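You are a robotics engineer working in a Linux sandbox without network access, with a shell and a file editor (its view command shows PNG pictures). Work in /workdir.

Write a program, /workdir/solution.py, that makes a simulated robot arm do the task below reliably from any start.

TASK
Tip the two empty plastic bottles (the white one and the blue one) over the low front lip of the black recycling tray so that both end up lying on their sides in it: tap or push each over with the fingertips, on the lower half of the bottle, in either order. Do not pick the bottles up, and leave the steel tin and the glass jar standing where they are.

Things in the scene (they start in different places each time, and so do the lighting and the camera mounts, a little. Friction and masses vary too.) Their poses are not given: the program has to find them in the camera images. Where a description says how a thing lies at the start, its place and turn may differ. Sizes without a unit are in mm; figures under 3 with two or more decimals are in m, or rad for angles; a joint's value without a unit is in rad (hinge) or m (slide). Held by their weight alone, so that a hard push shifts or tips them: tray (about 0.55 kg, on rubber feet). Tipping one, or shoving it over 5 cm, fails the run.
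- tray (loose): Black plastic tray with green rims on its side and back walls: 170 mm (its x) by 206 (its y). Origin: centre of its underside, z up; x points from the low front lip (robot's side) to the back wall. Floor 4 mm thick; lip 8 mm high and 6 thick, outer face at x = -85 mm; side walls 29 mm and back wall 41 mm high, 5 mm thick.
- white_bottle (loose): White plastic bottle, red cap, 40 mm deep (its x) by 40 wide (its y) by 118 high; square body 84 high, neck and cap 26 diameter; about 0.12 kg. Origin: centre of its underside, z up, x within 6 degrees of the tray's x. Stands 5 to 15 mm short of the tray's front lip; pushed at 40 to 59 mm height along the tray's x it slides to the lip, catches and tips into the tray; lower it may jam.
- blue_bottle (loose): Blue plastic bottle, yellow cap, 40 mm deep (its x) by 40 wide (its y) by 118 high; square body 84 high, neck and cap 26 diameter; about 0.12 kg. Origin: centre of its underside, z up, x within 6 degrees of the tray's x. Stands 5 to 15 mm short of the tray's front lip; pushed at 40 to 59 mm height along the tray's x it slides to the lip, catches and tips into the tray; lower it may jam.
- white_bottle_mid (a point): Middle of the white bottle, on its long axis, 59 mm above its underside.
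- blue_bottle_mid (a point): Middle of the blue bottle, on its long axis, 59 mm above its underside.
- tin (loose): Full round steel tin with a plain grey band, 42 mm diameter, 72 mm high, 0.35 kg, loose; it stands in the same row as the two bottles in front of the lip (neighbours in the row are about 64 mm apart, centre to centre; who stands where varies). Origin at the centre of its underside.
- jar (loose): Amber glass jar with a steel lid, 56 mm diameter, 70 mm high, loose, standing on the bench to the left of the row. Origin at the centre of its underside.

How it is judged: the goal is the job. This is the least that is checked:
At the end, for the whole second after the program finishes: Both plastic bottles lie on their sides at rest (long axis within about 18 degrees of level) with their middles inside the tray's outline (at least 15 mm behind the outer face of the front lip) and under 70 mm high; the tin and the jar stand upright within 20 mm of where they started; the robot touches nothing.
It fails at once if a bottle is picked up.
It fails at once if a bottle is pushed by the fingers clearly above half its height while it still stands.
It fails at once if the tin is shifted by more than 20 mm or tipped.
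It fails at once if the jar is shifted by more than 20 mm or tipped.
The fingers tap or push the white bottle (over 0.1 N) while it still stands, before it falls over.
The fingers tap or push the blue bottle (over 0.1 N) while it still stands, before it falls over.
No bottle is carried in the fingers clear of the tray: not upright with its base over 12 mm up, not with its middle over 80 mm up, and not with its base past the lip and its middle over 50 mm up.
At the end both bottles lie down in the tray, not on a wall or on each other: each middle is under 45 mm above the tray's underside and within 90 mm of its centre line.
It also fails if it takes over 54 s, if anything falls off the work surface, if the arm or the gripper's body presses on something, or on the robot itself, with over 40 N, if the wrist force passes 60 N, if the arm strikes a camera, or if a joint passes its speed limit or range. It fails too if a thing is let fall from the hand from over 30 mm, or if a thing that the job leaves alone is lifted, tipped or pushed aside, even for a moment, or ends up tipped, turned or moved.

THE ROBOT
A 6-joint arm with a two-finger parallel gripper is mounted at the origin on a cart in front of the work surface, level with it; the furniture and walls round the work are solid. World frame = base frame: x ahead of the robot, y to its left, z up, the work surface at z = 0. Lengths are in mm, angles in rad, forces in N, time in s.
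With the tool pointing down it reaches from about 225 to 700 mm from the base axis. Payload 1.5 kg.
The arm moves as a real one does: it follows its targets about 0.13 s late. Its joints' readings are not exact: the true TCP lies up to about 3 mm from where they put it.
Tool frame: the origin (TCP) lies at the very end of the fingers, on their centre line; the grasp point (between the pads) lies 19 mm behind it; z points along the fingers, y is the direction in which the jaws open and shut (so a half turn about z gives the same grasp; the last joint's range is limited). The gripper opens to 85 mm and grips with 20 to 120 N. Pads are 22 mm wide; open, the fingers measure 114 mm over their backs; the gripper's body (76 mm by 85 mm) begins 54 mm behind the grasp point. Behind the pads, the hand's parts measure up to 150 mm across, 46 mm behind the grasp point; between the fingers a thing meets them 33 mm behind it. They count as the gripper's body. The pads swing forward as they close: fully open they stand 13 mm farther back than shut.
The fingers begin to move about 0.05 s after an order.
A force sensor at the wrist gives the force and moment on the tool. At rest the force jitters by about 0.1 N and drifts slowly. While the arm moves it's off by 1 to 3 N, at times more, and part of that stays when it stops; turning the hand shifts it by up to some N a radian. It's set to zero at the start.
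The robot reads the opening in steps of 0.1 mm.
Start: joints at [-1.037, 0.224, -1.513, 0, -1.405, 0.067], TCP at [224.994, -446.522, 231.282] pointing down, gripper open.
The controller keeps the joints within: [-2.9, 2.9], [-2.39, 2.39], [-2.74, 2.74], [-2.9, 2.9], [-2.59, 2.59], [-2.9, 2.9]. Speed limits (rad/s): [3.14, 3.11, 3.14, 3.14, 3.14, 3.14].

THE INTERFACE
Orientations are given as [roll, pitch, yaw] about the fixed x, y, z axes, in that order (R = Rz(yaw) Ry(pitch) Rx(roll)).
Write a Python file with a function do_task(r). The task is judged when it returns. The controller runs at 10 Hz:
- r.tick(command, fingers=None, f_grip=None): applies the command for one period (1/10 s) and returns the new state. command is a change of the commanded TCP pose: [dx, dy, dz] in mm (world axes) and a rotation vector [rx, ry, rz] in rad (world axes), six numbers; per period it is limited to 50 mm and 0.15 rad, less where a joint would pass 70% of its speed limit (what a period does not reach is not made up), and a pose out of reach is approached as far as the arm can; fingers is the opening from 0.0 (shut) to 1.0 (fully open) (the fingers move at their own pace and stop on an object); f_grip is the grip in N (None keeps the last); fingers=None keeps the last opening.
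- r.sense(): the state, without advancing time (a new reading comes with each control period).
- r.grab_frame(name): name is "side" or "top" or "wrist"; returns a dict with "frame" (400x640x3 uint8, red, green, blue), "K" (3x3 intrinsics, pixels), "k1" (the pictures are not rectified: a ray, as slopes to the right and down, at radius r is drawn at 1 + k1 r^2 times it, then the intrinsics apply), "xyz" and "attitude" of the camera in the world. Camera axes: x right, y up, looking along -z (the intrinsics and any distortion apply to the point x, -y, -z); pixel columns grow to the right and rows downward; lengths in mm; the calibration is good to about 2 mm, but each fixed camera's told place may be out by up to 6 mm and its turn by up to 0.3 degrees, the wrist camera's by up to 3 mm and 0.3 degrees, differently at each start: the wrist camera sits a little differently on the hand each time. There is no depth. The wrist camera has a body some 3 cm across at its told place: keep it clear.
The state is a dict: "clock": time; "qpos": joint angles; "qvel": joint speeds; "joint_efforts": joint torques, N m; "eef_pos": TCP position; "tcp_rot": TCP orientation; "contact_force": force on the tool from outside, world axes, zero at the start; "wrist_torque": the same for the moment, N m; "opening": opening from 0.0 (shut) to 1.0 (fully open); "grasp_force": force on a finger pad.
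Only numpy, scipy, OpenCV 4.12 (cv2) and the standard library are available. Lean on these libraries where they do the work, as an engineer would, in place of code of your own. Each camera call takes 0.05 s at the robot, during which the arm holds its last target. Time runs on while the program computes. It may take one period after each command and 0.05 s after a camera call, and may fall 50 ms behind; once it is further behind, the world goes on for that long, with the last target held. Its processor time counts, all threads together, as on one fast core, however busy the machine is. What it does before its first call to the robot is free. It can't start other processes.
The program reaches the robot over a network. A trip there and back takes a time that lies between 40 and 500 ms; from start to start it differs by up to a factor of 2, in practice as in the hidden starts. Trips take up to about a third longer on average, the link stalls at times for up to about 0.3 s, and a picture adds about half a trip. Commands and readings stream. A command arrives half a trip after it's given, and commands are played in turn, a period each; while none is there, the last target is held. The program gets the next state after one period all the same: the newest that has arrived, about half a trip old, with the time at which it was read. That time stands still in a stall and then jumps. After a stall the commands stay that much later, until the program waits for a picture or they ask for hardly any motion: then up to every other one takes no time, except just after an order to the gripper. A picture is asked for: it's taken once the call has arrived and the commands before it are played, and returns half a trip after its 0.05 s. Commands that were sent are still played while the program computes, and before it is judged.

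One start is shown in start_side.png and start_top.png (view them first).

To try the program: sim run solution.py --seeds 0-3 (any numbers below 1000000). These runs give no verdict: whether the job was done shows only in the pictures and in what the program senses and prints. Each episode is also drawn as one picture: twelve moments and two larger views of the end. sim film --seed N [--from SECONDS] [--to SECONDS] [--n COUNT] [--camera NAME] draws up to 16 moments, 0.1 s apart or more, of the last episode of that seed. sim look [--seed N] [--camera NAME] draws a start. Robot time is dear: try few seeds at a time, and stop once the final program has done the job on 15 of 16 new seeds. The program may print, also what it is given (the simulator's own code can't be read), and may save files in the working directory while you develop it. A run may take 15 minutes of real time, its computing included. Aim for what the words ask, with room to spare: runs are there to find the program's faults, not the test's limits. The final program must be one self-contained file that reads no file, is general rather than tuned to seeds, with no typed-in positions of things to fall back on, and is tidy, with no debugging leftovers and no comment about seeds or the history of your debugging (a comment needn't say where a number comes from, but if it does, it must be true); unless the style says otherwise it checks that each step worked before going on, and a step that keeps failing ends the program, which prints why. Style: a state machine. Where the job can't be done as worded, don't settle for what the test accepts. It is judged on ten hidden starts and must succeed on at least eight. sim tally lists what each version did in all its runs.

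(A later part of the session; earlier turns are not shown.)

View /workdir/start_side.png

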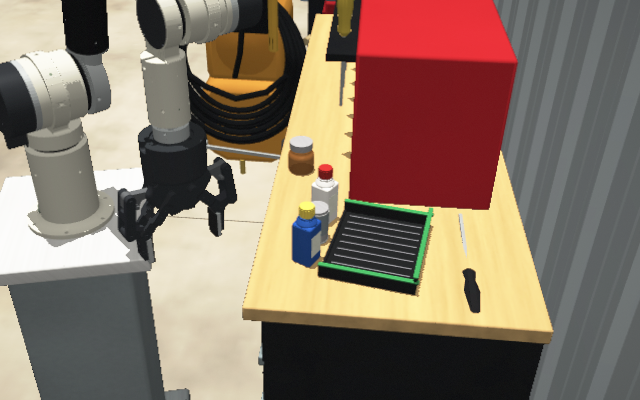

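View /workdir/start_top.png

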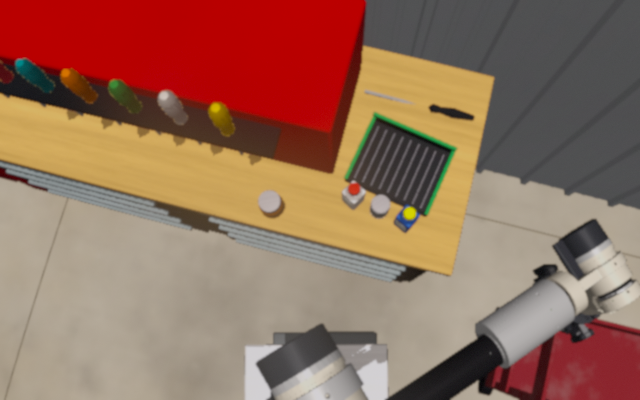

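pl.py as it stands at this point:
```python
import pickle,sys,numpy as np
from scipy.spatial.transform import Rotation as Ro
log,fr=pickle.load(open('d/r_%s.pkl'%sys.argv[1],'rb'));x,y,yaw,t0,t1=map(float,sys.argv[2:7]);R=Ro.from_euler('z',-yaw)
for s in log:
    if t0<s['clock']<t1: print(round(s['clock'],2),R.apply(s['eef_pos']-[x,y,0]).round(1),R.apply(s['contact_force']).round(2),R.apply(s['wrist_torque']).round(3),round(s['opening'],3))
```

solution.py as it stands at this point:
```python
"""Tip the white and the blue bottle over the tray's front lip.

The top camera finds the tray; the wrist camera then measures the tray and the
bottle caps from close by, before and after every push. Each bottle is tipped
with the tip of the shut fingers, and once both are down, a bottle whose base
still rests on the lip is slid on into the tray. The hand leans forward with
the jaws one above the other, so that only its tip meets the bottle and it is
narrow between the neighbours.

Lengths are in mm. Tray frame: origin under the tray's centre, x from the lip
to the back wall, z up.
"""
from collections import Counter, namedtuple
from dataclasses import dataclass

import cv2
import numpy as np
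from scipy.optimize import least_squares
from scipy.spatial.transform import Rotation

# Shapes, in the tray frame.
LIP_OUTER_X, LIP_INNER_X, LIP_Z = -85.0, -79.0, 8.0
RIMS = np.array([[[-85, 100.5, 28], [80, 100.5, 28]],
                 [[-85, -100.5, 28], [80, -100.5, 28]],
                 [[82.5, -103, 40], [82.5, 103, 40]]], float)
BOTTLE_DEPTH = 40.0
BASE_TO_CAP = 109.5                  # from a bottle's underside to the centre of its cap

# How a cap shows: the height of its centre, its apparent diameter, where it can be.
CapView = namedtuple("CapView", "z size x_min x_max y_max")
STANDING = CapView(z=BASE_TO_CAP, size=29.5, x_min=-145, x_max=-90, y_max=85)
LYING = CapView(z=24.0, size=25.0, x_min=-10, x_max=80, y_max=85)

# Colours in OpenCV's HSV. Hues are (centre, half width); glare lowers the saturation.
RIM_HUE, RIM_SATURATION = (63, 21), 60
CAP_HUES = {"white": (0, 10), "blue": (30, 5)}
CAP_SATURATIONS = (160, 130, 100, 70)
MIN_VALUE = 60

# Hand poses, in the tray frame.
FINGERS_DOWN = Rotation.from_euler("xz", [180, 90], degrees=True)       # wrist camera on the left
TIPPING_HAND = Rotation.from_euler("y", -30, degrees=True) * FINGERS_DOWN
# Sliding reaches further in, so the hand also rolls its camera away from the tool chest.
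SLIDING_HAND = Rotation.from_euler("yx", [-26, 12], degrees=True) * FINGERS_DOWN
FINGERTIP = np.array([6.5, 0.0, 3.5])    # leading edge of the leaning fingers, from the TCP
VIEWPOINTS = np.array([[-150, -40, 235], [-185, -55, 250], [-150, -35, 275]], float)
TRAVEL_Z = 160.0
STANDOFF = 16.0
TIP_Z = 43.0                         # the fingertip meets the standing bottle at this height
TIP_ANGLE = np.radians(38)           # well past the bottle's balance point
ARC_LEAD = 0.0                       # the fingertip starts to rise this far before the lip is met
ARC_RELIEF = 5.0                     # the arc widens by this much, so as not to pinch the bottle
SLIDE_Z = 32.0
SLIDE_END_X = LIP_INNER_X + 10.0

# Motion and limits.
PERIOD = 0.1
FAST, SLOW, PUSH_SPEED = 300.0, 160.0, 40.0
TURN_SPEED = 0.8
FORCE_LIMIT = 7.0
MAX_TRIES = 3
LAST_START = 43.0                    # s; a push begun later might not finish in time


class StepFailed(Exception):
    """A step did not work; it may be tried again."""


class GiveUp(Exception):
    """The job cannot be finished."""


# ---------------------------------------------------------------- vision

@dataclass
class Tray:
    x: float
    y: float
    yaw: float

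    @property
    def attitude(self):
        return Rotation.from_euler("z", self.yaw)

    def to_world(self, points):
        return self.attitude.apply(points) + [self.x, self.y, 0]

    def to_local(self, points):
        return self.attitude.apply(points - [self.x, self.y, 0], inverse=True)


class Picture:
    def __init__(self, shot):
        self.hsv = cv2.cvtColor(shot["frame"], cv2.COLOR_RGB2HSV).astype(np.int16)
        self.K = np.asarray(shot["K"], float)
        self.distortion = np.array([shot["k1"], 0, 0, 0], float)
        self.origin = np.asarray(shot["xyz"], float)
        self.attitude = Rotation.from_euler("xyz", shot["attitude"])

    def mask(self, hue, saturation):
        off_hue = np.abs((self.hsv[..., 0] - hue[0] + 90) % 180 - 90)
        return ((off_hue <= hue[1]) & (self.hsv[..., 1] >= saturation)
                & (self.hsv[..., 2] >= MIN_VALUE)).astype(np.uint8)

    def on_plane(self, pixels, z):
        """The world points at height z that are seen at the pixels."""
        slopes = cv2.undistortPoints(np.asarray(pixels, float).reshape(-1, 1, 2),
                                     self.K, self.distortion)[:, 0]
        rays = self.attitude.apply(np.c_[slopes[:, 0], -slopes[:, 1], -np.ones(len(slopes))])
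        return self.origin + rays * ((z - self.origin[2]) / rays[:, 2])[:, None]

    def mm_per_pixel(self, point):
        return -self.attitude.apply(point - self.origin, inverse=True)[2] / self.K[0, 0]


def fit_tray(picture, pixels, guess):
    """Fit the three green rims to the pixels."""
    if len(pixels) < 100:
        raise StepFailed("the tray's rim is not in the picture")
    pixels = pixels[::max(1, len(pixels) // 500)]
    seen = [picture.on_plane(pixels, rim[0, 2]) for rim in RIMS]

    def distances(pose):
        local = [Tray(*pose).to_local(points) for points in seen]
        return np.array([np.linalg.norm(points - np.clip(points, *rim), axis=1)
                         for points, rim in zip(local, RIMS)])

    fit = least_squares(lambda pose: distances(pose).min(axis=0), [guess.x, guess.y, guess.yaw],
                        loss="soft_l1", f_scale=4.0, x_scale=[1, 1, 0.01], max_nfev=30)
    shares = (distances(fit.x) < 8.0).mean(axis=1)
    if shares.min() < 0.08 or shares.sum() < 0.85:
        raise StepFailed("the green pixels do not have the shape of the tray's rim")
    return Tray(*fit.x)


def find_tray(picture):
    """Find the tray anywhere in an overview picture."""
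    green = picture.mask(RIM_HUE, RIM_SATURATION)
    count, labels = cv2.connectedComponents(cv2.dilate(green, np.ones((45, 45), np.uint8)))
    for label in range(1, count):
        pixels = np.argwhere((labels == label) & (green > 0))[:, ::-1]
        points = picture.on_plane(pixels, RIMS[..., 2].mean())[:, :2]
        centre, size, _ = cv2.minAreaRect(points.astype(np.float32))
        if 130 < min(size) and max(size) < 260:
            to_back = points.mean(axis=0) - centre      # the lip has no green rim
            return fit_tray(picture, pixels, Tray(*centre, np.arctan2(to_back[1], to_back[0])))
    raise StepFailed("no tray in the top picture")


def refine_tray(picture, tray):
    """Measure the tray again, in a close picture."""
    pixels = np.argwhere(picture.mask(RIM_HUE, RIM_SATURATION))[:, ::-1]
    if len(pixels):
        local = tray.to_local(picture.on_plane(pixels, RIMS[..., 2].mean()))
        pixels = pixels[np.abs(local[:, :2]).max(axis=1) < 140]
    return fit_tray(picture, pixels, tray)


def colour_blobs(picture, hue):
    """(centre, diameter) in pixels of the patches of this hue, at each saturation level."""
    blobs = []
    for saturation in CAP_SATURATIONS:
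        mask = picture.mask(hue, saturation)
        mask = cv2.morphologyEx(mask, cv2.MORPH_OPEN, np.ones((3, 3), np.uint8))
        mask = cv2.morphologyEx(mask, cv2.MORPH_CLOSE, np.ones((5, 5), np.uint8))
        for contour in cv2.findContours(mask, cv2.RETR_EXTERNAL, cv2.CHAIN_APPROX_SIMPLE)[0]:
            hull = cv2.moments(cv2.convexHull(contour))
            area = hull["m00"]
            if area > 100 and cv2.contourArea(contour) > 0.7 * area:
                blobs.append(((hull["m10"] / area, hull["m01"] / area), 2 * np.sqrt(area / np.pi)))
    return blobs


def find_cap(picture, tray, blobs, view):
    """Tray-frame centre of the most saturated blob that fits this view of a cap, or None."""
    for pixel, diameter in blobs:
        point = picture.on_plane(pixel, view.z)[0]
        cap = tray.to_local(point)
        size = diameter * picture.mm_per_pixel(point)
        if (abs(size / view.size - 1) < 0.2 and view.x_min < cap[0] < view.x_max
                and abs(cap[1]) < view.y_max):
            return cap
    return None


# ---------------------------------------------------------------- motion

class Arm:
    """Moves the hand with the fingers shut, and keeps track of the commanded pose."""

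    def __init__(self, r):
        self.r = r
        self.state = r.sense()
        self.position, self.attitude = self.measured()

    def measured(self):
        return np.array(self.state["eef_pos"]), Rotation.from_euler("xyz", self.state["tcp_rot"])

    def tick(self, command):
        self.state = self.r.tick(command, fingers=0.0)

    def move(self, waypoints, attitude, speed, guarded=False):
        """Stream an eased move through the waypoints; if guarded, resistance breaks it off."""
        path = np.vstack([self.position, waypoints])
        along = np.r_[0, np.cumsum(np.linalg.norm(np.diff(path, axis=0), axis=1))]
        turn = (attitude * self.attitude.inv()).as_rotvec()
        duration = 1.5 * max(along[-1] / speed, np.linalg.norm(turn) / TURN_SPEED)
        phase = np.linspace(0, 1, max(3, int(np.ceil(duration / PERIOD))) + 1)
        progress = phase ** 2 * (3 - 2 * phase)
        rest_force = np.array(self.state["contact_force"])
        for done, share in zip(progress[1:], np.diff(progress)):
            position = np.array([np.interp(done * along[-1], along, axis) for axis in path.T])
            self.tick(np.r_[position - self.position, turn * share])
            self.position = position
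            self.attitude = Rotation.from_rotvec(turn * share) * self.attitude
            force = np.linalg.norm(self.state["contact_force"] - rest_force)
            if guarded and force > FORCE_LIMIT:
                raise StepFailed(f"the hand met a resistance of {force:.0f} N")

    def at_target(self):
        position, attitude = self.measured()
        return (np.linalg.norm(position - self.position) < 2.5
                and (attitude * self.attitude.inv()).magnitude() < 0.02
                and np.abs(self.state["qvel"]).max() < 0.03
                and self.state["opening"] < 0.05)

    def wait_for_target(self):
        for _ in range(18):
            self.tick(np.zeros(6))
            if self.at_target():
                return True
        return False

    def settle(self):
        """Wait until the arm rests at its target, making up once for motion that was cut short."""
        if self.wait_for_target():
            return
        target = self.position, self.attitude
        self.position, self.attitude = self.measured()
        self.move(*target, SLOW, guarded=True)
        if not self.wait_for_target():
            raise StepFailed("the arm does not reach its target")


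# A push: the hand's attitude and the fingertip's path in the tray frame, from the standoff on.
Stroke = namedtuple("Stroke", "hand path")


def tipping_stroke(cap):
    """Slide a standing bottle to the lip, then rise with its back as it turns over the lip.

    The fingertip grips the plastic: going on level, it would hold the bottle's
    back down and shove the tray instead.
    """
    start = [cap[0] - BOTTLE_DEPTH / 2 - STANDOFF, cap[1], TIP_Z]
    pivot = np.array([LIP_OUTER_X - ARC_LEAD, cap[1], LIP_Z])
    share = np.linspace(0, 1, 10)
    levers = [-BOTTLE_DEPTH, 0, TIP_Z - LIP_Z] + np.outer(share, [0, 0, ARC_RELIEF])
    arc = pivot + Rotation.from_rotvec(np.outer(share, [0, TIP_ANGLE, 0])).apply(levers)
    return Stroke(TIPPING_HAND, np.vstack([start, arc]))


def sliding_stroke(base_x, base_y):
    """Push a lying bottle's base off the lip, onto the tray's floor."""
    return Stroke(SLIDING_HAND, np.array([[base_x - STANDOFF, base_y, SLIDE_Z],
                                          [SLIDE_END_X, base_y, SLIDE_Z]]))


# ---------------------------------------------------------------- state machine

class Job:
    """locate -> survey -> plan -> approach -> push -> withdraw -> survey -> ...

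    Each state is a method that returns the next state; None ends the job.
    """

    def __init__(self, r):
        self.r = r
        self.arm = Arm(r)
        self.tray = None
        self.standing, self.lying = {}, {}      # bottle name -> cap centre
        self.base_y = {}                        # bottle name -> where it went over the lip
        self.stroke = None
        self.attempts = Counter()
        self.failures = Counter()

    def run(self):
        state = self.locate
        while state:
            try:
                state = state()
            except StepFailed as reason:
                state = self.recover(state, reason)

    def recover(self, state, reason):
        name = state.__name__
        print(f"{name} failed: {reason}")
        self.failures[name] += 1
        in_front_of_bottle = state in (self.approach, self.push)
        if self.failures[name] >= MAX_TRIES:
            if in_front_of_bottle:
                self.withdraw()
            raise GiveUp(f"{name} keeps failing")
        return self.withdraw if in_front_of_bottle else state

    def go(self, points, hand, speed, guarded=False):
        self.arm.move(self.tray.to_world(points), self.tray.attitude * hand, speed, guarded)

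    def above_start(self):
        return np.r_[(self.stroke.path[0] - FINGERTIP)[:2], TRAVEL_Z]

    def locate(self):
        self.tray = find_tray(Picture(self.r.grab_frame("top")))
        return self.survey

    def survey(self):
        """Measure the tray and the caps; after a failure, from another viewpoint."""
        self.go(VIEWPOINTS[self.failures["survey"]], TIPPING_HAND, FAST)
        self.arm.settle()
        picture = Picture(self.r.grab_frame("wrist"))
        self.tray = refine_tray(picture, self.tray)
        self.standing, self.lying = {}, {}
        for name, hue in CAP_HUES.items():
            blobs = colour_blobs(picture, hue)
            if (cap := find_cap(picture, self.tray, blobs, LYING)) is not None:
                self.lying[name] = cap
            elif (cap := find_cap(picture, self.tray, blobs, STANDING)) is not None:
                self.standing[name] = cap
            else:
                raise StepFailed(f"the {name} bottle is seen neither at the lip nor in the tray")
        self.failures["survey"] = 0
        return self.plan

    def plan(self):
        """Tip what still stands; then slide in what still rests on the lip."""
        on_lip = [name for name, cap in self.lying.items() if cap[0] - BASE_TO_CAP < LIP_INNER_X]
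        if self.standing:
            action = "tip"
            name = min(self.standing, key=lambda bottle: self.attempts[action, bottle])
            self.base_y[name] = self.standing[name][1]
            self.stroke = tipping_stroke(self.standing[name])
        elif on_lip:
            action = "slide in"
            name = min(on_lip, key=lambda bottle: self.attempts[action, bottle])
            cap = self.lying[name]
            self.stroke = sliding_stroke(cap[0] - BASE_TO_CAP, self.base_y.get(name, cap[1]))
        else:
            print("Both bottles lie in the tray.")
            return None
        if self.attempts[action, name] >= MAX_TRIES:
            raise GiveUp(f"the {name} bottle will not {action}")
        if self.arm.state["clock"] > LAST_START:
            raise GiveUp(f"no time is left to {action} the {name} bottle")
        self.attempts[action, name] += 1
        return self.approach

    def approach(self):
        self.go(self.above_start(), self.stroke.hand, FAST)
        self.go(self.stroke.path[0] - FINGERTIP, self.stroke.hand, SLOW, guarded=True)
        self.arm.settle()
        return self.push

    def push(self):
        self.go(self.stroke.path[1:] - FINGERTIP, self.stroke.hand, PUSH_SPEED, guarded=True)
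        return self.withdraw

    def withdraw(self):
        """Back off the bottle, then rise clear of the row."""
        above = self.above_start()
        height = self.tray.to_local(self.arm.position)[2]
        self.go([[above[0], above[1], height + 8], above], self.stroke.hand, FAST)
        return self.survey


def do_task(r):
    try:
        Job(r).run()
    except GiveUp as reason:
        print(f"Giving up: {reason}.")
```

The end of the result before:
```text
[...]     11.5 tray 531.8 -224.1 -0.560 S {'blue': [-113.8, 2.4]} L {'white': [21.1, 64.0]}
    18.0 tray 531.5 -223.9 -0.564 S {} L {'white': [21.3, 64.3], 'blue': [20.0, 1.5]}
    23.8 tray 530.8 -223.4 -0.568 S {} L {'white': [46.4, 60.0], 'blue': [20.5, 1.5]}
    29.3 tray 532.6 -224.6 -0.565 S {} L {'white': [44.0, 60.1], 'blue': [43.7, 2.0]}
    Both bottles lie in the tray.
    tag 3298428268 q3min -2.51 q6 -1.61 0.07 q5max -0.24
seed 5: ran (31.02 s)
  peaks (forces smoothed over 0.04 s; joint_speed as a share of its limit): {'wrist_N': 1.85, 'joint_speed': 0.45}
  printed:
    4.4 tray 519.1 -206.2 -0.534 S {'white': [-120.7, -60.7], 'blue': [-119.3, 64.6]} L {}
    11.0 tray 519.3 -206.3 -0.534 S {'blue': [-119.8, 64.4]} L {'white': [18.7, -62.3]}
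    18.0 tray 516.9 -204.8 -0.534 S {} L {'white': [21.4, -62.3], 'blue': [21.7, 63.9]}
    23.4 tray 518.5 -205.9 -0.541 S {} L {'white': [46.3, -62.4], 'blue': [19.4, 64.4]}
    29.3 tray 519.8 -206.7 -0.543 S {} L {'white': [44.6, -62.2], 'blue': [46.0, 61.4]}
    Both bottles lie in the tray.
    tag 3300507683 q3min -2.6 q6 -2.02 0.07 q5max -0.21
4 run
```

```bash
cd /workdir; sim film --seed 0 --from 14.0 --to 15.5 --n 16 --camera side; python3 pl.py 3297722544 543.8 -217.4 -0.574 14 15.6;python3 - <<'E'
import cv2,numpy as np
a=cv2.imread('pics/part_4_0.png');h,w=a.shape[0]//4,a.shape[1]//4;print(a.shape)
t=[cv2.resize(a[i//4*h+92:i//4*h+152,i%4*w+130:i%4*w+210],None,fx=5.5,fy=5.5,interpolation=cv2.INTER_CUBIC) for i in range(16)]
cv2.imwrite('d/all.png',np.vstack([np.hstack(t[i:i+4]) for i in range(0,16,4)]))
E
```

View /workdir/d/all.png

```text
picture: /workdir/pics/part_4_0.png
14.07 [-145.6   66.9   39.6] [-0.32 -0.91  0.19] [-0.035  0.333 -0.013] -0.0
14.18 [-142.4   67.1   39.7] [-0.6  -1.08 -0.05] [-0.031  0.357 -0.011] -0.0
14.28 [-139.    67.    39.8] [-0.92 -1.71  0.07] [-0.09   0.446 -0.05 ] -0.0
14.38 [-135.5   67.    39.8] [-1.12 -2.06  0.46] [-0.135  0.467 -0.074] -0.0
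14.47 [-132.    67.    40.4] [-1.61 -2.07  0.53] [-0.175  0.476 -0.091] -0.0
14.57 [-129.2   68.1   42.4] [-2.71 -2.88  1.69] [-0.274  0.556 -0.189] -0.0
14.68 [-126.5   68.5   44.7] [-1.68 -1.96  0.48] [-0.182  0.472 -0.09 ] -0.0
14.78 [-123.7   68.    47.2] [-0.21 -1.35  0.22] [-0.05   0.369 -0.023] -0.0
14.88 [-120.5   67.8   49.9] [ 0.05 -1.61 -0.69] [-0.047  0.342 -0.027] -0.0
14.97 [-117.3   67.6   52.7] [-0.64 -1.18 -0.36] [-0.055  0.348 -0.019] -0.0
15.07 [-114.    67.6   55.5] [-0.53 -1.25  0.01] [-0.052  0.337 -0.002] -0.0
15.18 [-110.5   67.7   58.4] [-0.39 -1.11  0.08] [-0.055  0.335 -0.021] -0.0
15.28 [-107.7   67.6   59.7] [-0.07 -1.24 -0.35] [-0.05   0.333 -0.002] -0.0
15.38 [-105.3   67.3   59.9] [ 0.16 -1.43 -0.27] [-0.031  0.348 -0.008] -0.0
15.47 [-103.2   67.1   60.2] [-0.26 -1.38 -0.31] [-0.048  0.34  -0.01 ] -0.0
15.57 [-101.2   67.1   60.6] [-0.02 -1.66 -0.17] [-0.05   0.334 -0.007] -0.0
(900, 1200, 3)
```

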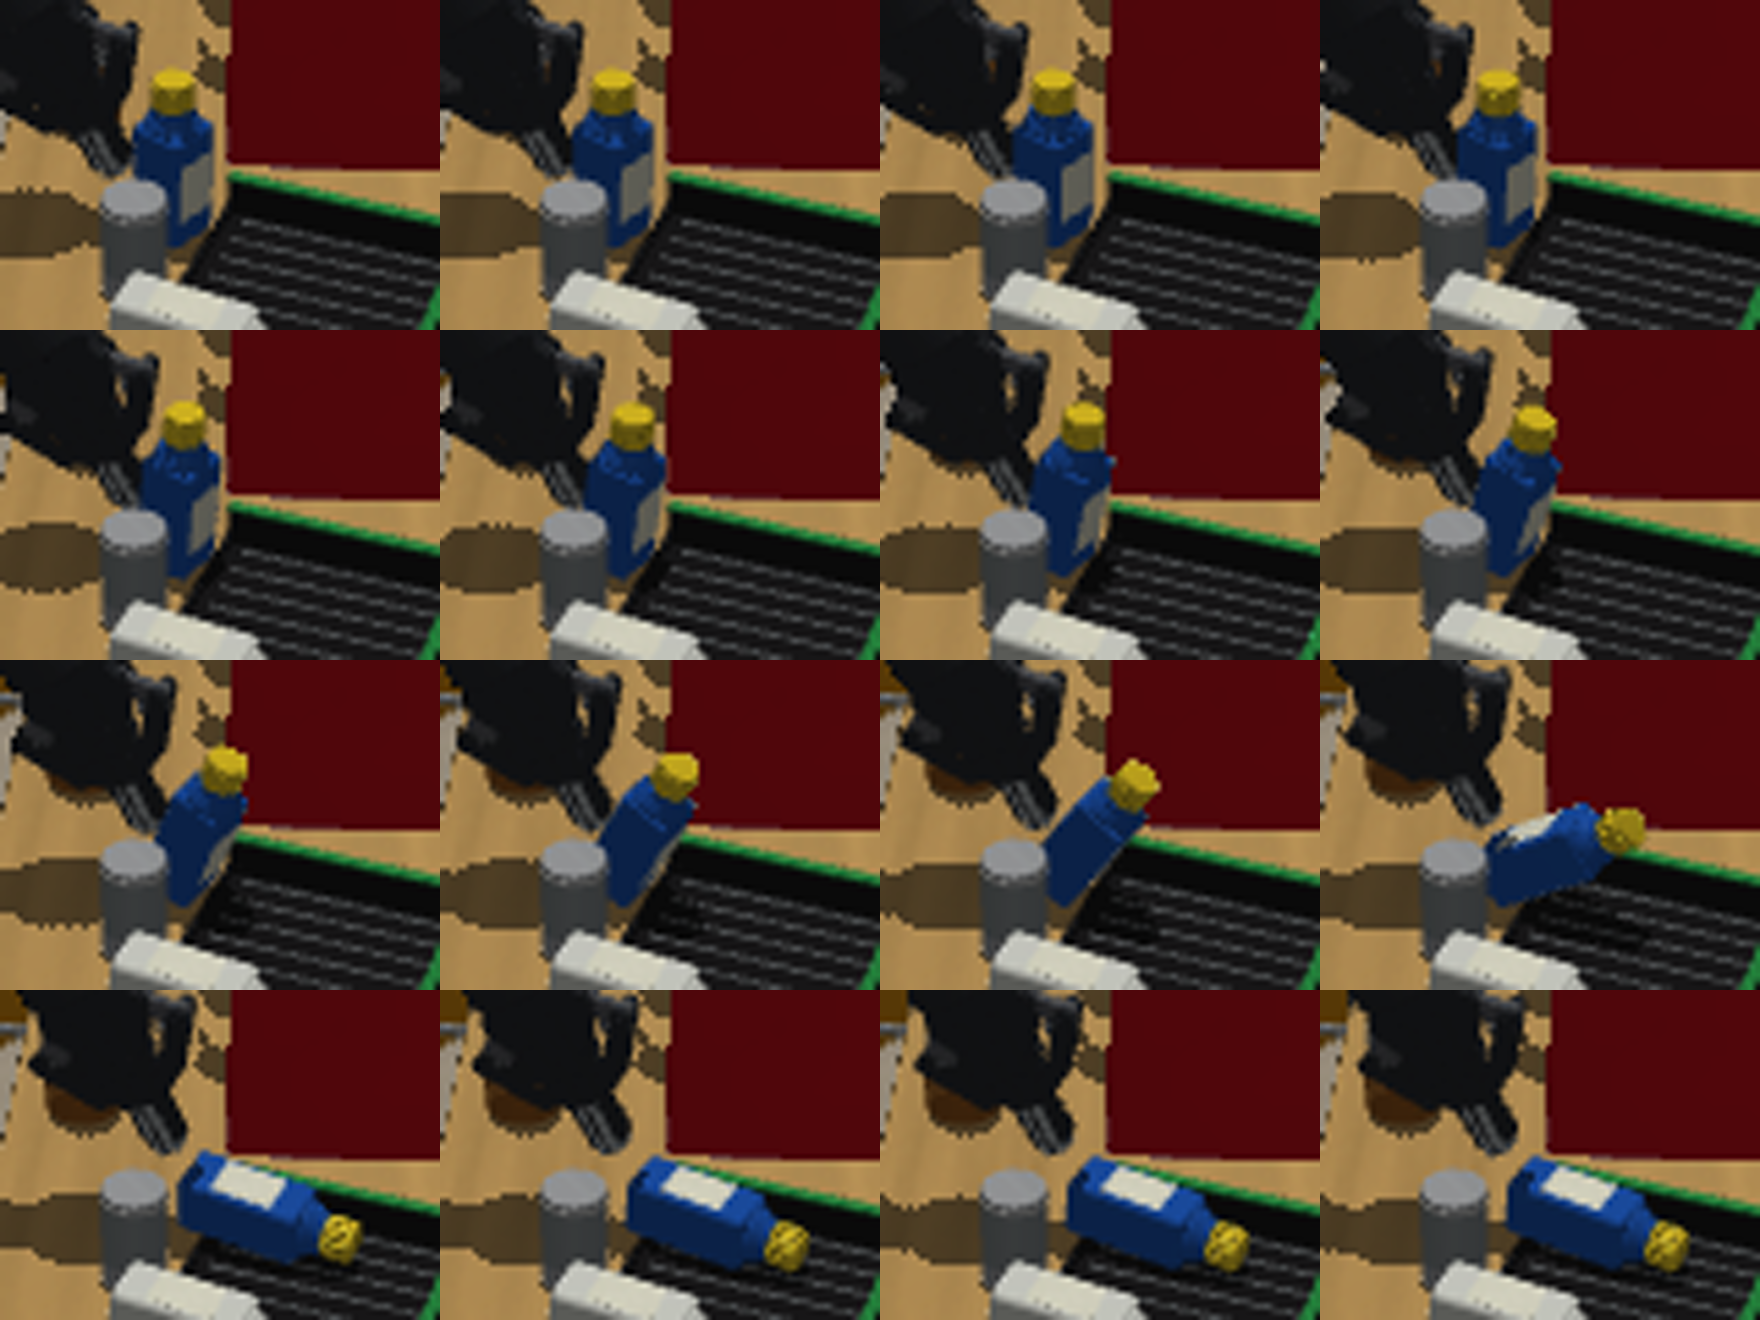

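```bash
cd /workdir; python3 - <<'E'
import re
s=open('solution.py').read()
def rep(a,b):
    global s
    assert a in s,a
    s=s.replace(a,b)
s=re.sub(r'ARC_LEAD = .*\n','',s); rep("LIP_OUTER_X - ARC_LEAD","LIP_OUTER_X")
rep("pixels = pixels[::max(1, len(pixels) // 500)]","pixels = np.random.default_rng(0).permutation(pixels)[:1000]")
rep("x_max=80, y_max=85","x_max=80, y_max=90")
rep('''        self.failures["survey"] = 0
''','''        self.failures["survey"] = 0
        print(f"{self.arm.state['clock']:4.1f} s:", "; ".join(
            f"{name} {pose}, cap at ({cap[0]:.0f}, {cap[1]:.0f})"
            for pose, caps in (("standing", self.standing), ("lying", self.lying))
            for name, cap in caps.items()))
''')
rep('''raise GiveUp(f"the {name} bottle will not {action}")''','''raise GiveUp(f"{MAX_TRIES} tries to {action} the {name} bottle have failed")''')
open('solution.py','w').write(s)
E
python3 - <<'E'
import pickle,glob,time
from solution import *
for p in sorted(glob.glob('d/r_32*.pkl'))[:5]:
    log,fr=pickle.load(open(p,'rb'));t=find_tray(Picture(fr[0][1]));o=[]
    for n,f in fr:
        if n=='wrist':
            t0=time.time();P=Picture(f);t=refine_tray(P,t);[colour_blobs(P,h) for h in CAP_HUES.values()];o.append('%.1f %.1f %.3f (%.2fs)'%(t.x,t.y,t.yaw,time.time()-t0))
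    print(o)
E
sim run solution.py --seeds 100-107
```

```text
['501.6 -223.7 -0.569 (0.02s)', '501.5 -223.6 -0.566 (0.02s)', '501.5 -223.7 -0.568 (0.02s)', '501.7 -223.7 -0.567 (0.02s)', '501.6 -223.8 -0.568 (0.02s)']
['542.4 -203.5 -0.434 (0.02s)', '542.7 -203.5 -0.434 (0.02s)', '542.7 -203.5 -0.434 (0.03s)', '542.4 -203.6 -0.435 (0.03s)', '542.6 -203.5 -0.431 (0.03s)']
['543.5 -217.3 -0.576 (0.02s)', '543.8 -217.2 -0.576 (0.03s)', '544.0 -217.5 -0.575 (0.03s)', '543.8 -217.4 -0.576 (0.03s)', '543.7 -217.2 -0.578 (0.02s)']
['531.9 -208.6 -0.488 (0.02s)', '532.0 -208.8 -0.490 (0.02s)', '532.1 -208.6 -0.491 (0.02s)', '531.7 -208.5 -0.489 (0.02s)', '531.8 -208.5 -0.487 (0.02s)']
['543.5 -217.3 -0.576 (0.02s)', '543.8 -217.2 -0.575 (0.02s)', '543.9 -217.3 -0.577 (0.02s)', '543.8 -217.5 -0.576 (0.02s)', '544.0 -217.5 -0.577 (0.02s)']
seed 100: ran (30.76 s)
  peaks (forces smoothed over 0.04 s; joint_speed as a share of its limit): {'wrist_N': 1.88, 'joint_speed': 0.47}
  printed:
     4.5 s: white standing, cap at (-113, -68); blue standing, cap at (-110, 65)
    10.9 s: blue standing, cap at (-110, 65); white lying, cap at (18, -63)
    17.6 s: white lying, cap at (18, -63); blue lying, cap at (20, 65)
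    23.2 s: white lying, cap at (46, -57); blue lying, cap at (20, 65)
    29.2 s: white lying, cap at (47, -57); blue lying, cap at (47, 62)
    Both bottles lie in the tray.
seed 101: ran (29.32 s)
  peaks (forces smoothed over 0.04 s; joint_speed as a share of its limit): {'wrist_N': 1.77, 'joint_speed': 0.43}
  printed:
     4.6 s: white standing, cap at (-117, -3); blue standing, cap at (-110, -68)
    11.0 s: blue standing, cap at (-110, -68); white lying, cap at (19, -3)
    17.1 s: white lying, cap at (19, -3); blue lying, cap at (20, -67)
    22.4 s: white lying, cap at (48, -1); blue lying, cap at (21, -68)
    27.8 s: white lying, cap at (48, -1); blue lying, cap at (47, -63)
    Both bottles lie in the tray.
seed 102: ran (29.34 s)
  peaks (forces smoothed over 0.04 s; joint_speed as a share of its limit): {'wrist_N': 3.97, 'joint_speed': 0.45}
  printed:
     4.4 s: white standing, cap at (-110, -65); blue standing, cap at (-112, 0)
    10.8 s: blue standing, cap at (-113, 1); white lying, cap at (18, -67)
    16.9 s: white lying, cap at (18, -67); blue lying, cap at (19, -8)
    22.4 s: white lying, cap at (47, -71); blue lying, cap at (19, -8)
    27.9 s: white lying, cap at (47, -71); blue lying, cap at (46, -8)
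    Both bottles lie in the tray.
seed 103: ran (30.49 s)
  peaks (forces smoothed over 0.04 s; joint_speed as a share of its limit): {'wrist_N': 3.12, 'joint_speed': 0.46}
  printed:
     4.6 s: white standing, cap at (-111, 63); blue standing, cap at (-113, -66)
    11.2 s: blue standing, cap at (-111, -67); white lying, cap at (18, 63)
    17.3 s: white lying, cap at (18, 64); blue lying, cap at (18, -61)
    23.4 s: white lying, cap at (50, 66); blue lying, cap at (18, -61)
    29.0 s: white lying, cap at (50, 64); blue lying, cap at (48, -55)
    Both bottles lie in the tray.
seed 104: ran (29.57 s)
  peaks (forces smoothed over 0.04 s; joint_speed as a share of its limit): {'wrist_N': 1.97, 'joint_speed': 0.46}
  printed:
     4.4 s: white standing, cap at (-113, -64); blue standing, cap at (-113, 2)
    10.7 s: blue standing, cap at (-112, 2); white lying, cap at (18, -60)
    16.8 s: white lying, cap at (18, -60); blue lying, cap at (18, 4)
    22.5 s: white lying, cap at (46, -56); blue lying, cap at (17, 4)
    28.1 s: white lying, cap at (46, -55); blue lying, cap at (47, 7)
    Both bottles lie in the tray.
seed 105: ran (31.67 s)
  peaks (forces smoothed over 0.04 s; joint_speed as a share of its limit): {'wrist_N': 2.38, 'joint_speed': 0.36}
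  printed:
     4.5 s: white standing, cap at (-119, -1); blue standing, cap at (-117, 63)
    11.5 s: blue standing, cap at (-117, 63); white lying, cap at (19, -0)
    18.5 s: white lying, cap at (19, 0); blue lying, cap at (19, 65)
    24.2 s: white lying, cap at (50, 2); blue lying, cap at (19, 65)
    30.1 s: white lying, cap at (50, 2); blue lying, cap at (49, 63)
    Both bottles lie in the tray.
seed 106: ran (30.36 s)
  peaks (forces smoothed over 0.04 s; joint_speed as a share of its limit): {'wrist_N': 2.0, 'joint_speed': 0.44}
  printed:
     4.8 s: white standing, cap at (-116, -69); blue standing, cap at (-109, -3)
    11.2 s: blue standing, cap at (-109, -3); white lying, cap at (19, -65)
    17.4 s: white lying, cap at (19, -65); blue lying, cap at (17, -6)
    23.1 s: white lying, cap at (46, -62); blue lying, cap at (16, -5)
    28.8 s: white lying, cap at (46, -62); blue lying, cap at (47, -4)
    Both bottles lie in the tray.
seed 107: ran (31.07 s)
  peaks (forces smoothed over 0.04 s; joint_speed as a share of its limit): {'wrist_N': 1.96, 'joint_speed': 0.41}
  printed:
     4.5 s: white standing, cap at (-114, 62); blue standing, cap at (-118, -62)
    11.4 s: blue standing, cap at (-118, -62); white lying, cap at (20, 63)
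    17.9 s: white lying, cap at (19, 63); blue lying, cap at (19, -63)
    23.8 s: white lying, cap at (46, 64); blue lying, cap at (19, -63)
    29.5 s: white lying, cap at (47, 63); blue lying, cap at (46, -61)
    Both bottles lie in the tray.
seed 100 drawn, picture: /workdir/pics/film_24_100.png
seed 101 drawn, picture: /workdir/pics/film_24_101.png
seed 102 drawn, picture: /workdir/pics/film_24_102.png
seed 103 drawn, picture: /workdir/pics/film_24_103.png
seed 104 drawn, picture: /workdir/pics/film_24_104.png
seed 105 drawn, picture: /workdir/pics/film_24_105.png
seed 106 drawn, picture: /workdir/pics/film_24_106.png
seed 107 drawn, picture: /workdir/pics/film_24_107.png
8 run
```

```bash
cd /workdir; sim run solution.py --seeds 108-115 | grep -v "drawn\|printed" | cut -c1-130; python3 - <<'E'
import cv2,numpy as np,glob
t=[]
for s in range(100,116):
    a=cv2.imread(glob.glob(f'pics/film_*_{s}.png')[0])
    first=cv2.resize(a[80:190,105:235],(236,200));last=cv2.resize(a[530:640,1005:1135],(236,200))
    w=cv2.resize(a[675:975,120:480],(236,200));top=cv2.resize(a[770:1000,830:1100],(236,200))
    x=np.hstack([first,last,w,top]);cv2.putText(x,str(s),(3,16),0,.6,(255,255,255),2);t.append(x)
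cv2.imwrite('d/all.png',np.vstack([np.hstack(t[i:i+2]) for i in range(0,16,2)]))
E
```

View /workdir/d/all.png

```text
seed 108: ran (30.54 s)
  peaks (forces smoothed over 0.04 s; joint_speed as a share of its limit): {'wrist_N': 2.03, 'joint_speed': 0.44}
     4.4 s: white standing, cap at (-117, 62); blue standing, cap at (-114, -65)
    11.3 s: blue standing, cap at (-113, -66); white lying, cap at (18, 66)
    17.5 s: white lying, cap at (18, 66); blue lying, cap at (16, -61)
    23.4 s: white lying, cap at (47, 69); blue lying, cap at (16, -61)
    29.1 s: white lying, cap at (47, 68); blue lying, cap at (46, -58)
    Both bottles lie in the tray.
seed 109: ran (31.4 s)
  peaks (forces smoothed over 0.04 s; joint_speed as a share of its limit): {'wrist_N': 4.69, 'joint_speed': 0.44}
     4.5 s: white standing, cap at (-116, 63); blue standing, cap at (-117, -62)
    11.6 s: blue standing, cap at (-117, -63); white lying, cap at (16, 60)
    18.1 s: white lying, cap at (16, 60); blue lying, cap at (17, -64)
    24.2 s: white lying, cap at (52, 61); blue lying, cap at (17, -64)
    29.8 s: white lying, cap at (52, 61); blue lying, cap at (52, -64)
    Both bottles lie in the tray.
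seed 110: ran (20.77 s)
  peaks (forces smoothed over 0.04 s; joint_speed as a share of its limit): {'wrist_N': 3.59, 'joint_speed': 0.28}
     4.5 s: white standing, cap at (-121, -66); blue standing, cap at (-119, -0)
    10.9 s: blue standing, cap at (-119, -0); white lying, cap at (14, -63)
    survey failed: the blue bottle is seen neither at the lip nor in the tray
    survey failed: the blue bottle is seen neither at the lip nor in the tray
    survey failed: the blue bottle is seen neither at the lip nor in the tray
    Giving up: survey keeps failing.
seed 111: ran (20.92 s)
  peaks (forces smoothed over 0.04 s; joint_speed as a share of its limit): {'wrist_N': 2.5, 'joint_speed': 0.29}
     4.5 s: white standing, cap at (-120, -1); blue standing, cap at (-117, -69)
    11.2 s: blue standing, cap at (-117, -69); white lying, cap at (16, 2)
    survey failed: the blue bottle is seen neither at the lip nor in the tray
    survey failed: the blue bottle is seen neither at the lip nor in the tray
    survey failed: the blue bottle is seen neither at the lip nor in the tray
    Giving up: survey keeps failing.
seed 112: ran (30.21 s)
  peaks (forces smoothed over 0.04 s; joint_speed as a share of its limit): {'wrist_N': 1.99, 'joint_speed': 0.45}
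     4.5 s: white standing, cap at (-118, -64); blue standing, cap at (-110, 1)
    11.1 s: blue standing, cap at (-110, 2); white lying, cap at (17, -62)
    17.4 s: white lying, cap at (17, -62); blue lying, cap at (18, 3)
    22.9 s: white lying, cap at (48, -61); blue lying, cap at (16, 3)
    28.6 s: white lying, cap at (48, -61); blue lying, cap at (49, 4)
    Both bottles lie in the tray.
seed 113: ran (30.89 s)
  peaks (forces smoothed over 0.04 s; joint_speed as a share of its limit): {'wrist_N': 4.1, 'joint_speed': 0.4}
     4.5 s: white standing, cap at (-119, -3); blue standing, cap at (-117, 67)
    11.0 s: blue standing, cap at (-118, 67); white lying, cap at (16, -10)
    17.9 s: white lying, cap at (16, -10); blue lying, cap at (16, 68)
    23.5 s: white lying, cap at (49, -12); blue lying, cap at (16, 69)
    29.4 s: white lying, cap at (49, -11); blue lying, cap at (49, 63)
    Both bottles lie in the tray.
seed 114: ran (30.0 s)
  peaks (forces smoothed over 0.04 s; joint_speed as a share of its limit): {'wrist_N': 1.88, 'joint_speed': 0.46}
     4.5 s: white standing, cap at (-111, -66); blue standing, cap at (-114, 65)
    10.7 s: blue standing, cap at (-114, 65); white lying, cap at (19, -70)
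    17.4 s: white lying, cap at (18, -70); blue lying, cap at (22, 67)
    23.0 s: white lying, cap at (46, -67); blue lying, cap at (22, 67)
    28.5 s: white lying, cap at (47, -66); blue lying, cap at (47, 64)
    Both bottles lie in the tray.
seed 115: ran (29.69 s)
  peaks (forces smoothed over 0.04 s; joint_speed as a share of its limit): {'wrist_N': 2.06, 'joint_speed': 0.44}
     4.7 s: white standing, cap at (-114, -2); blue standing, cap at (-117, -64)
    11.1 s: blue standing, cap at (-117, -64); white lying, cap at (22, -1)
    17.4 s: white lying, cap at (23, -1); blue lying, cap at (18, -66)
    22.7 s: white lying, cap at (45, -7); blue lying, cap at (18, -66)
    28.2 s: white lying, cap at (46, -7); blue lying, cap at (46, -69)
    Both bottles lie in the tray.
8 run
```

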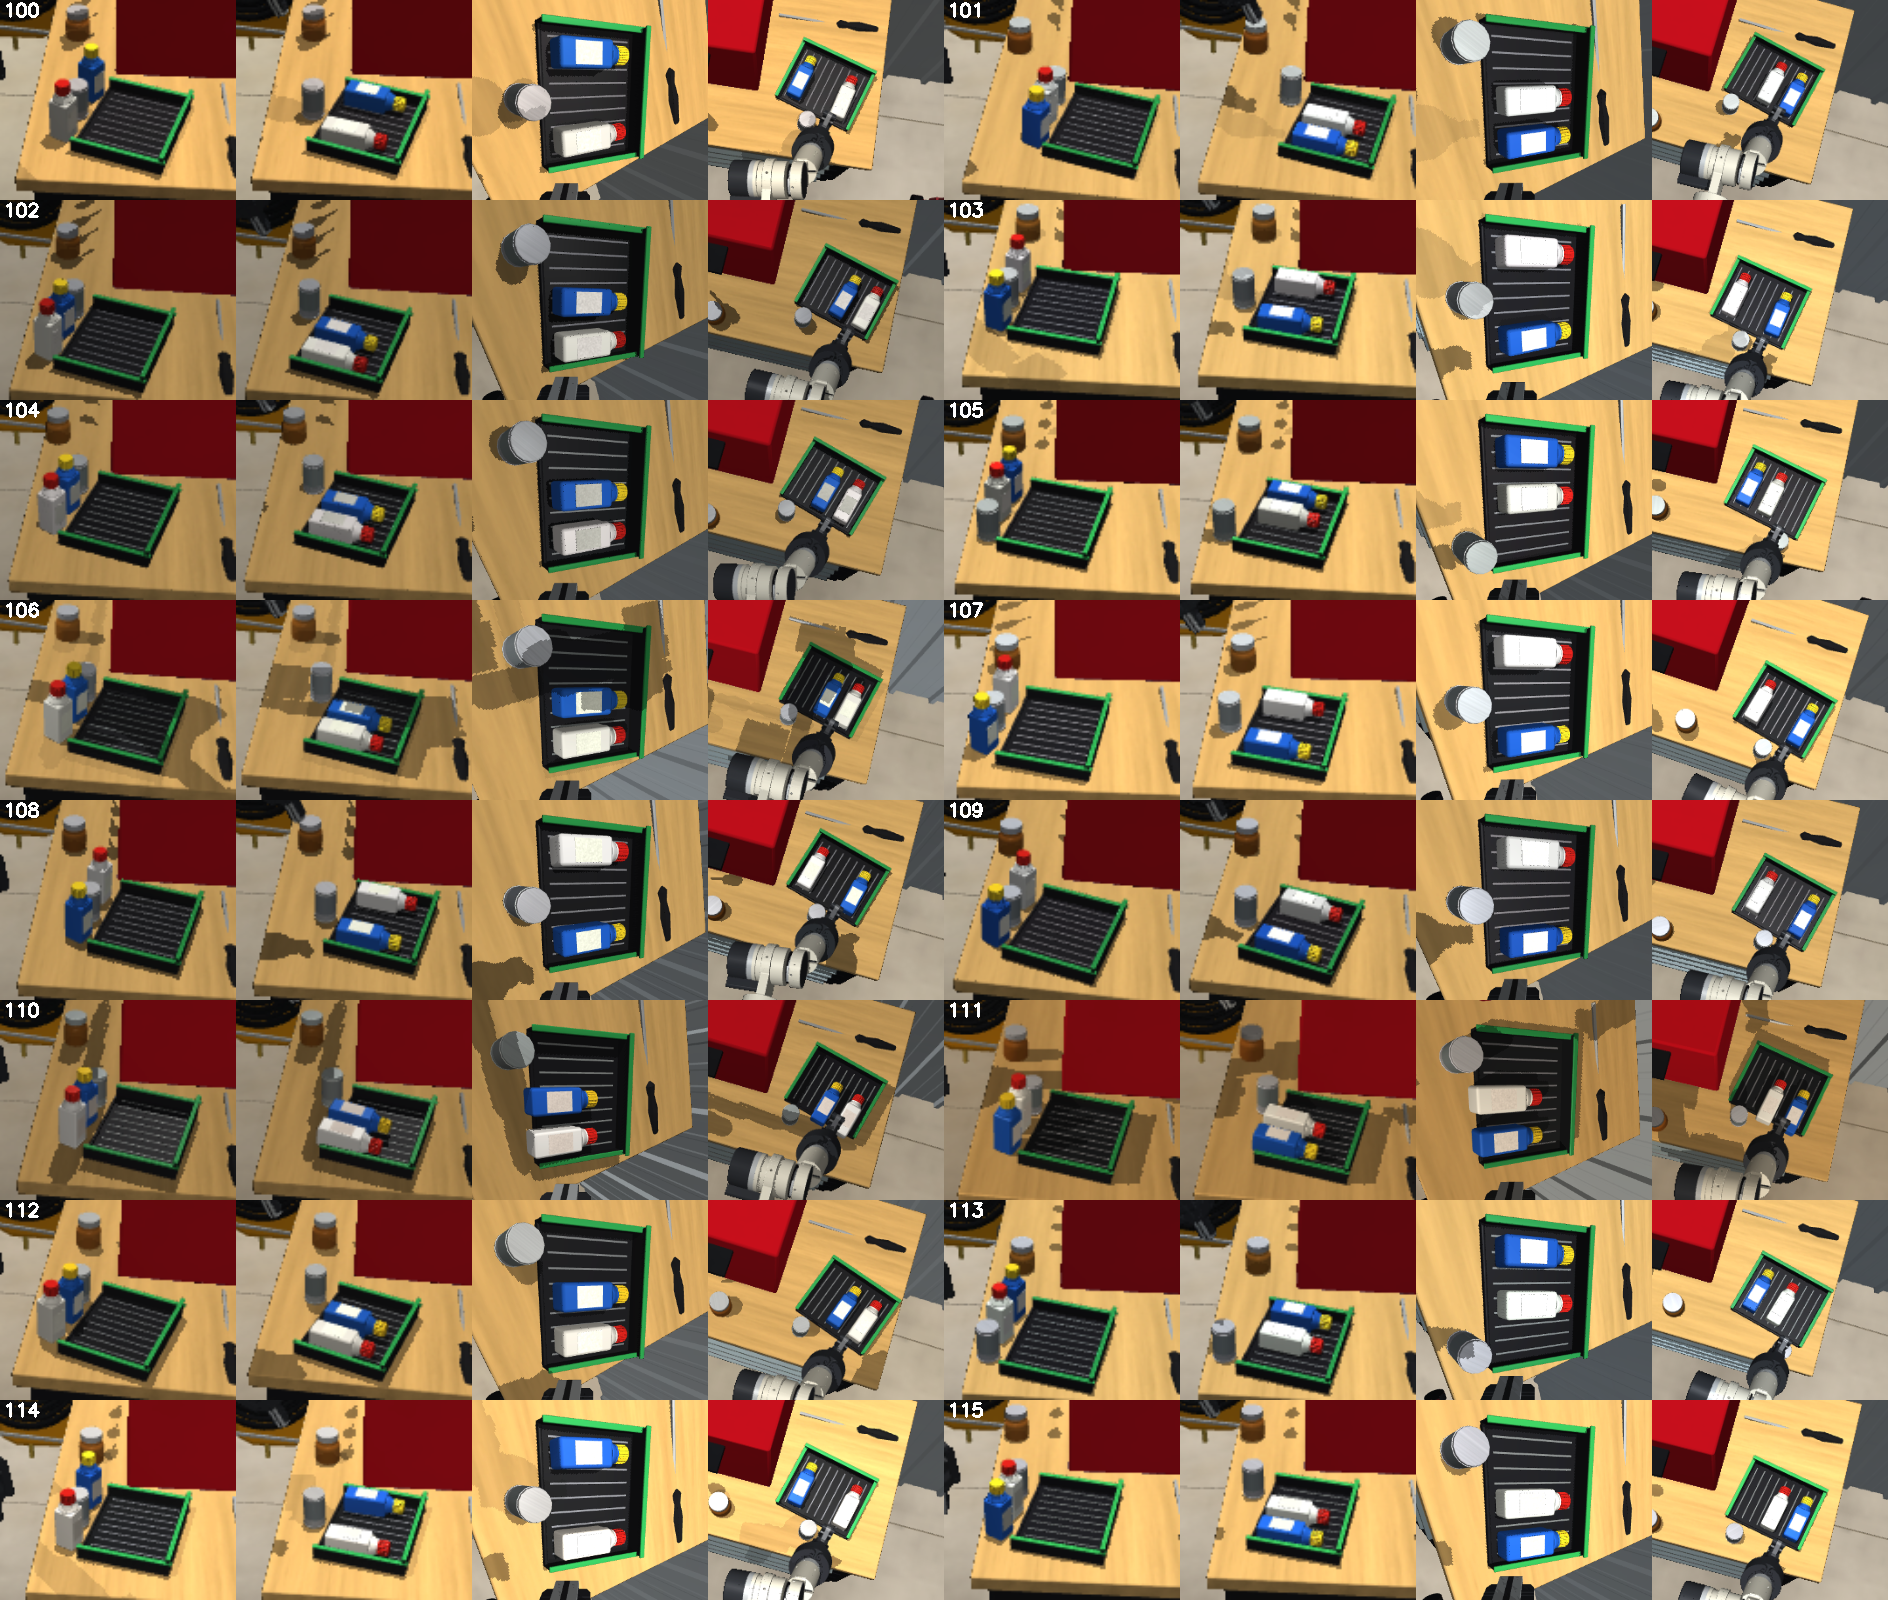

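```bash
cd /workdir; cat solution.py tail.py > dev.py; sim run dev.py --seeds 110-111 | grep tag; cat > v6.py <<'E'
import pickle,glob,cv2,numpy as np
from solution import *
rows=[]
for p in sorted(glob.glob('d/r_*.pkl')):
    log,fr=pickle.load(open(p,'rb'));w=[f for n,f in fr if n=='wrist']
    for f in (w[0],w[2] if len(w)>2 else w[-1]):
        P=Picture(f);h=P.hsv[:240,150:450];m=(h[...,0]>12)&(h[...,0]<40)&(h[...,2]>60)&(h[...,1]>50)
        cap=m&(h[...,1]>185);wood=m&(h[...,1]<165)
        print(p[-10:],'cap n',cap.sum(),'H',np.percentile(h[cap][:,0],[5,50,95]) if cap.any() else 0,'S',np.percentile(h[cap][:,1],[50]) if cap.any() else 0,'wood H',np.percentile(h[wood][:,0],[5,50,95]),'S',np.percentile(h[wood][:,1],[5,50,99]))
for p in sorted(glob.glob('d/r_*.pkl'))[-2:]:
    log,fr=pickle.load(open(p,'rb'));f=[f for n,f in fr if n=='wrist'][2];P=Picture(f)
    rows.append(cv2.resize(np.hstack([x[:250,150:450] for x in (f['frame'][...,::-1],cv2.cvtColor(P.mask((30,5),130)*255,8),cv2.cvtColor(P.hsv[...,1].astype('u1'),8))]),None,fx=2,fy=2))
cv2.imwrite('d/all.png',np.vstack(rows))
E
python3 v6.py
```

View /workdir/d/all.png

```text
    tag 3509031348 q3min -2.5 q6 -1.34 0.07 q5max -0.2
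    tag 3509915009 q3min -2.55 q6 -1.38 0.07 q5max -0.21
353791.pkl cap n 1170 H [23. 30. 30.] S [245.] wood H [14. 24. 25.] S [ 60. 118. 138.]
353791.pkl cap n 1330 H [23. 30. 30.] S [245.] wood H [14. 23. 25.] S [ 60. 118. 138.]
749720.pkl cap n 1252 H [23. 30. 30.] S [245.] wood H [14. 23. 25.] S [ 60. 117. 138.]
749720.pkl cap n 275 H [27. 29. 30.] S [199.] wood H [14. 23. 25.] S [ 81. 120. 135.]
814168.pkl cap n 1063 H [26. 29. 30.] S [245.] wood H [19. 23. 24.] S [113. 118. 127.]
814168.pkl cap n 407 H [26. 28. 29.] S [244.] wood H [19. 22. 23.] S [116. 121. 129.]
496853.pkl cap n 1147 H [25. 29. 30.] S [245.] wood H [19. 24. 25.] S [107. 114. 131.]
496853.pkl cap n 322 H [25. 28. 30.] S [245.] wood H [19. 23. 24.] S [114. 121. 131.]
084167.pkl cap n 1099 H [23. 30. 30.] S [245.] wood H [13. 23. 25.] S [ 61. 119. 139.]
084167.pkl cap n 247 H [27. 29. 30.] S [201.] wood H [14. 23. 25.] S [ 79. 120. 135.]
635140.pkl cap n 1449 H [26. 30. 30.] S [245.] wood H [19. 23. 24.] S [109. 116. 126.]
635140.pkl cap n 344 H [26. 28. 29.] S [244.] wood H [19. 22. 23.] S [116. 122. 129.]
448431.pkl cap n 1029 H [24. 29. 30.] S [245.] wood H [19. 24. 26.] S [107. 114. 130.]
448431.pkl cap n 275 H [24. 28. 29.] S [245.] wood H [19. 24. 25.] S [107. 114. 130.]
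722544.pkl cap n 1449 H [26. 30. 30.] S [245.] wood H [19. 23. 24.] S [109. 116. 126.]
722544.pkl cap n 340 H [26. 28. 29.] S [244.] wood H [19. 22. 23.] S [116. 122. 129.]
428268.pkl cap n 1072 H [24. 30. 30.] S [245.] wood H [17. 25. 27.] S [ 95. 112. 134.]
428268.pkl cap n 277 H [26. 29. 30.] S [225.] wood H [17. 24. 26.] S [ 90. 113. 133.]
507683.pkl cap n 1436 H [25. 30. 30.] S [233.] wood H [18. 26. 28.] S [104. 114. 140.]
507683.pkl cap n 356 H [26. 29. 30.] S [244.] wood H [19. 26. 27.] S [106. 115. 139.]
031348.pkl cap n 1163 H [24. 29. 29.] S [245.] wood H [18. 23. 24.] S [113. 121. 135.]
031348.pkl cap n 323 H [23. 28. 30.] S [245.] wood H [18. 22. 23.] S [119. 126. 135.]
915009.pkl cap n 976 H [23. 28. 29.] S [238.] wood H [14. 22. 23.] S [ 63. 129. 141.]
915009.pkl cap n 202 H [23. 26. 27.] S [205.] wood H [17. 20. 21.] S [ 57. 134. 141.]
```

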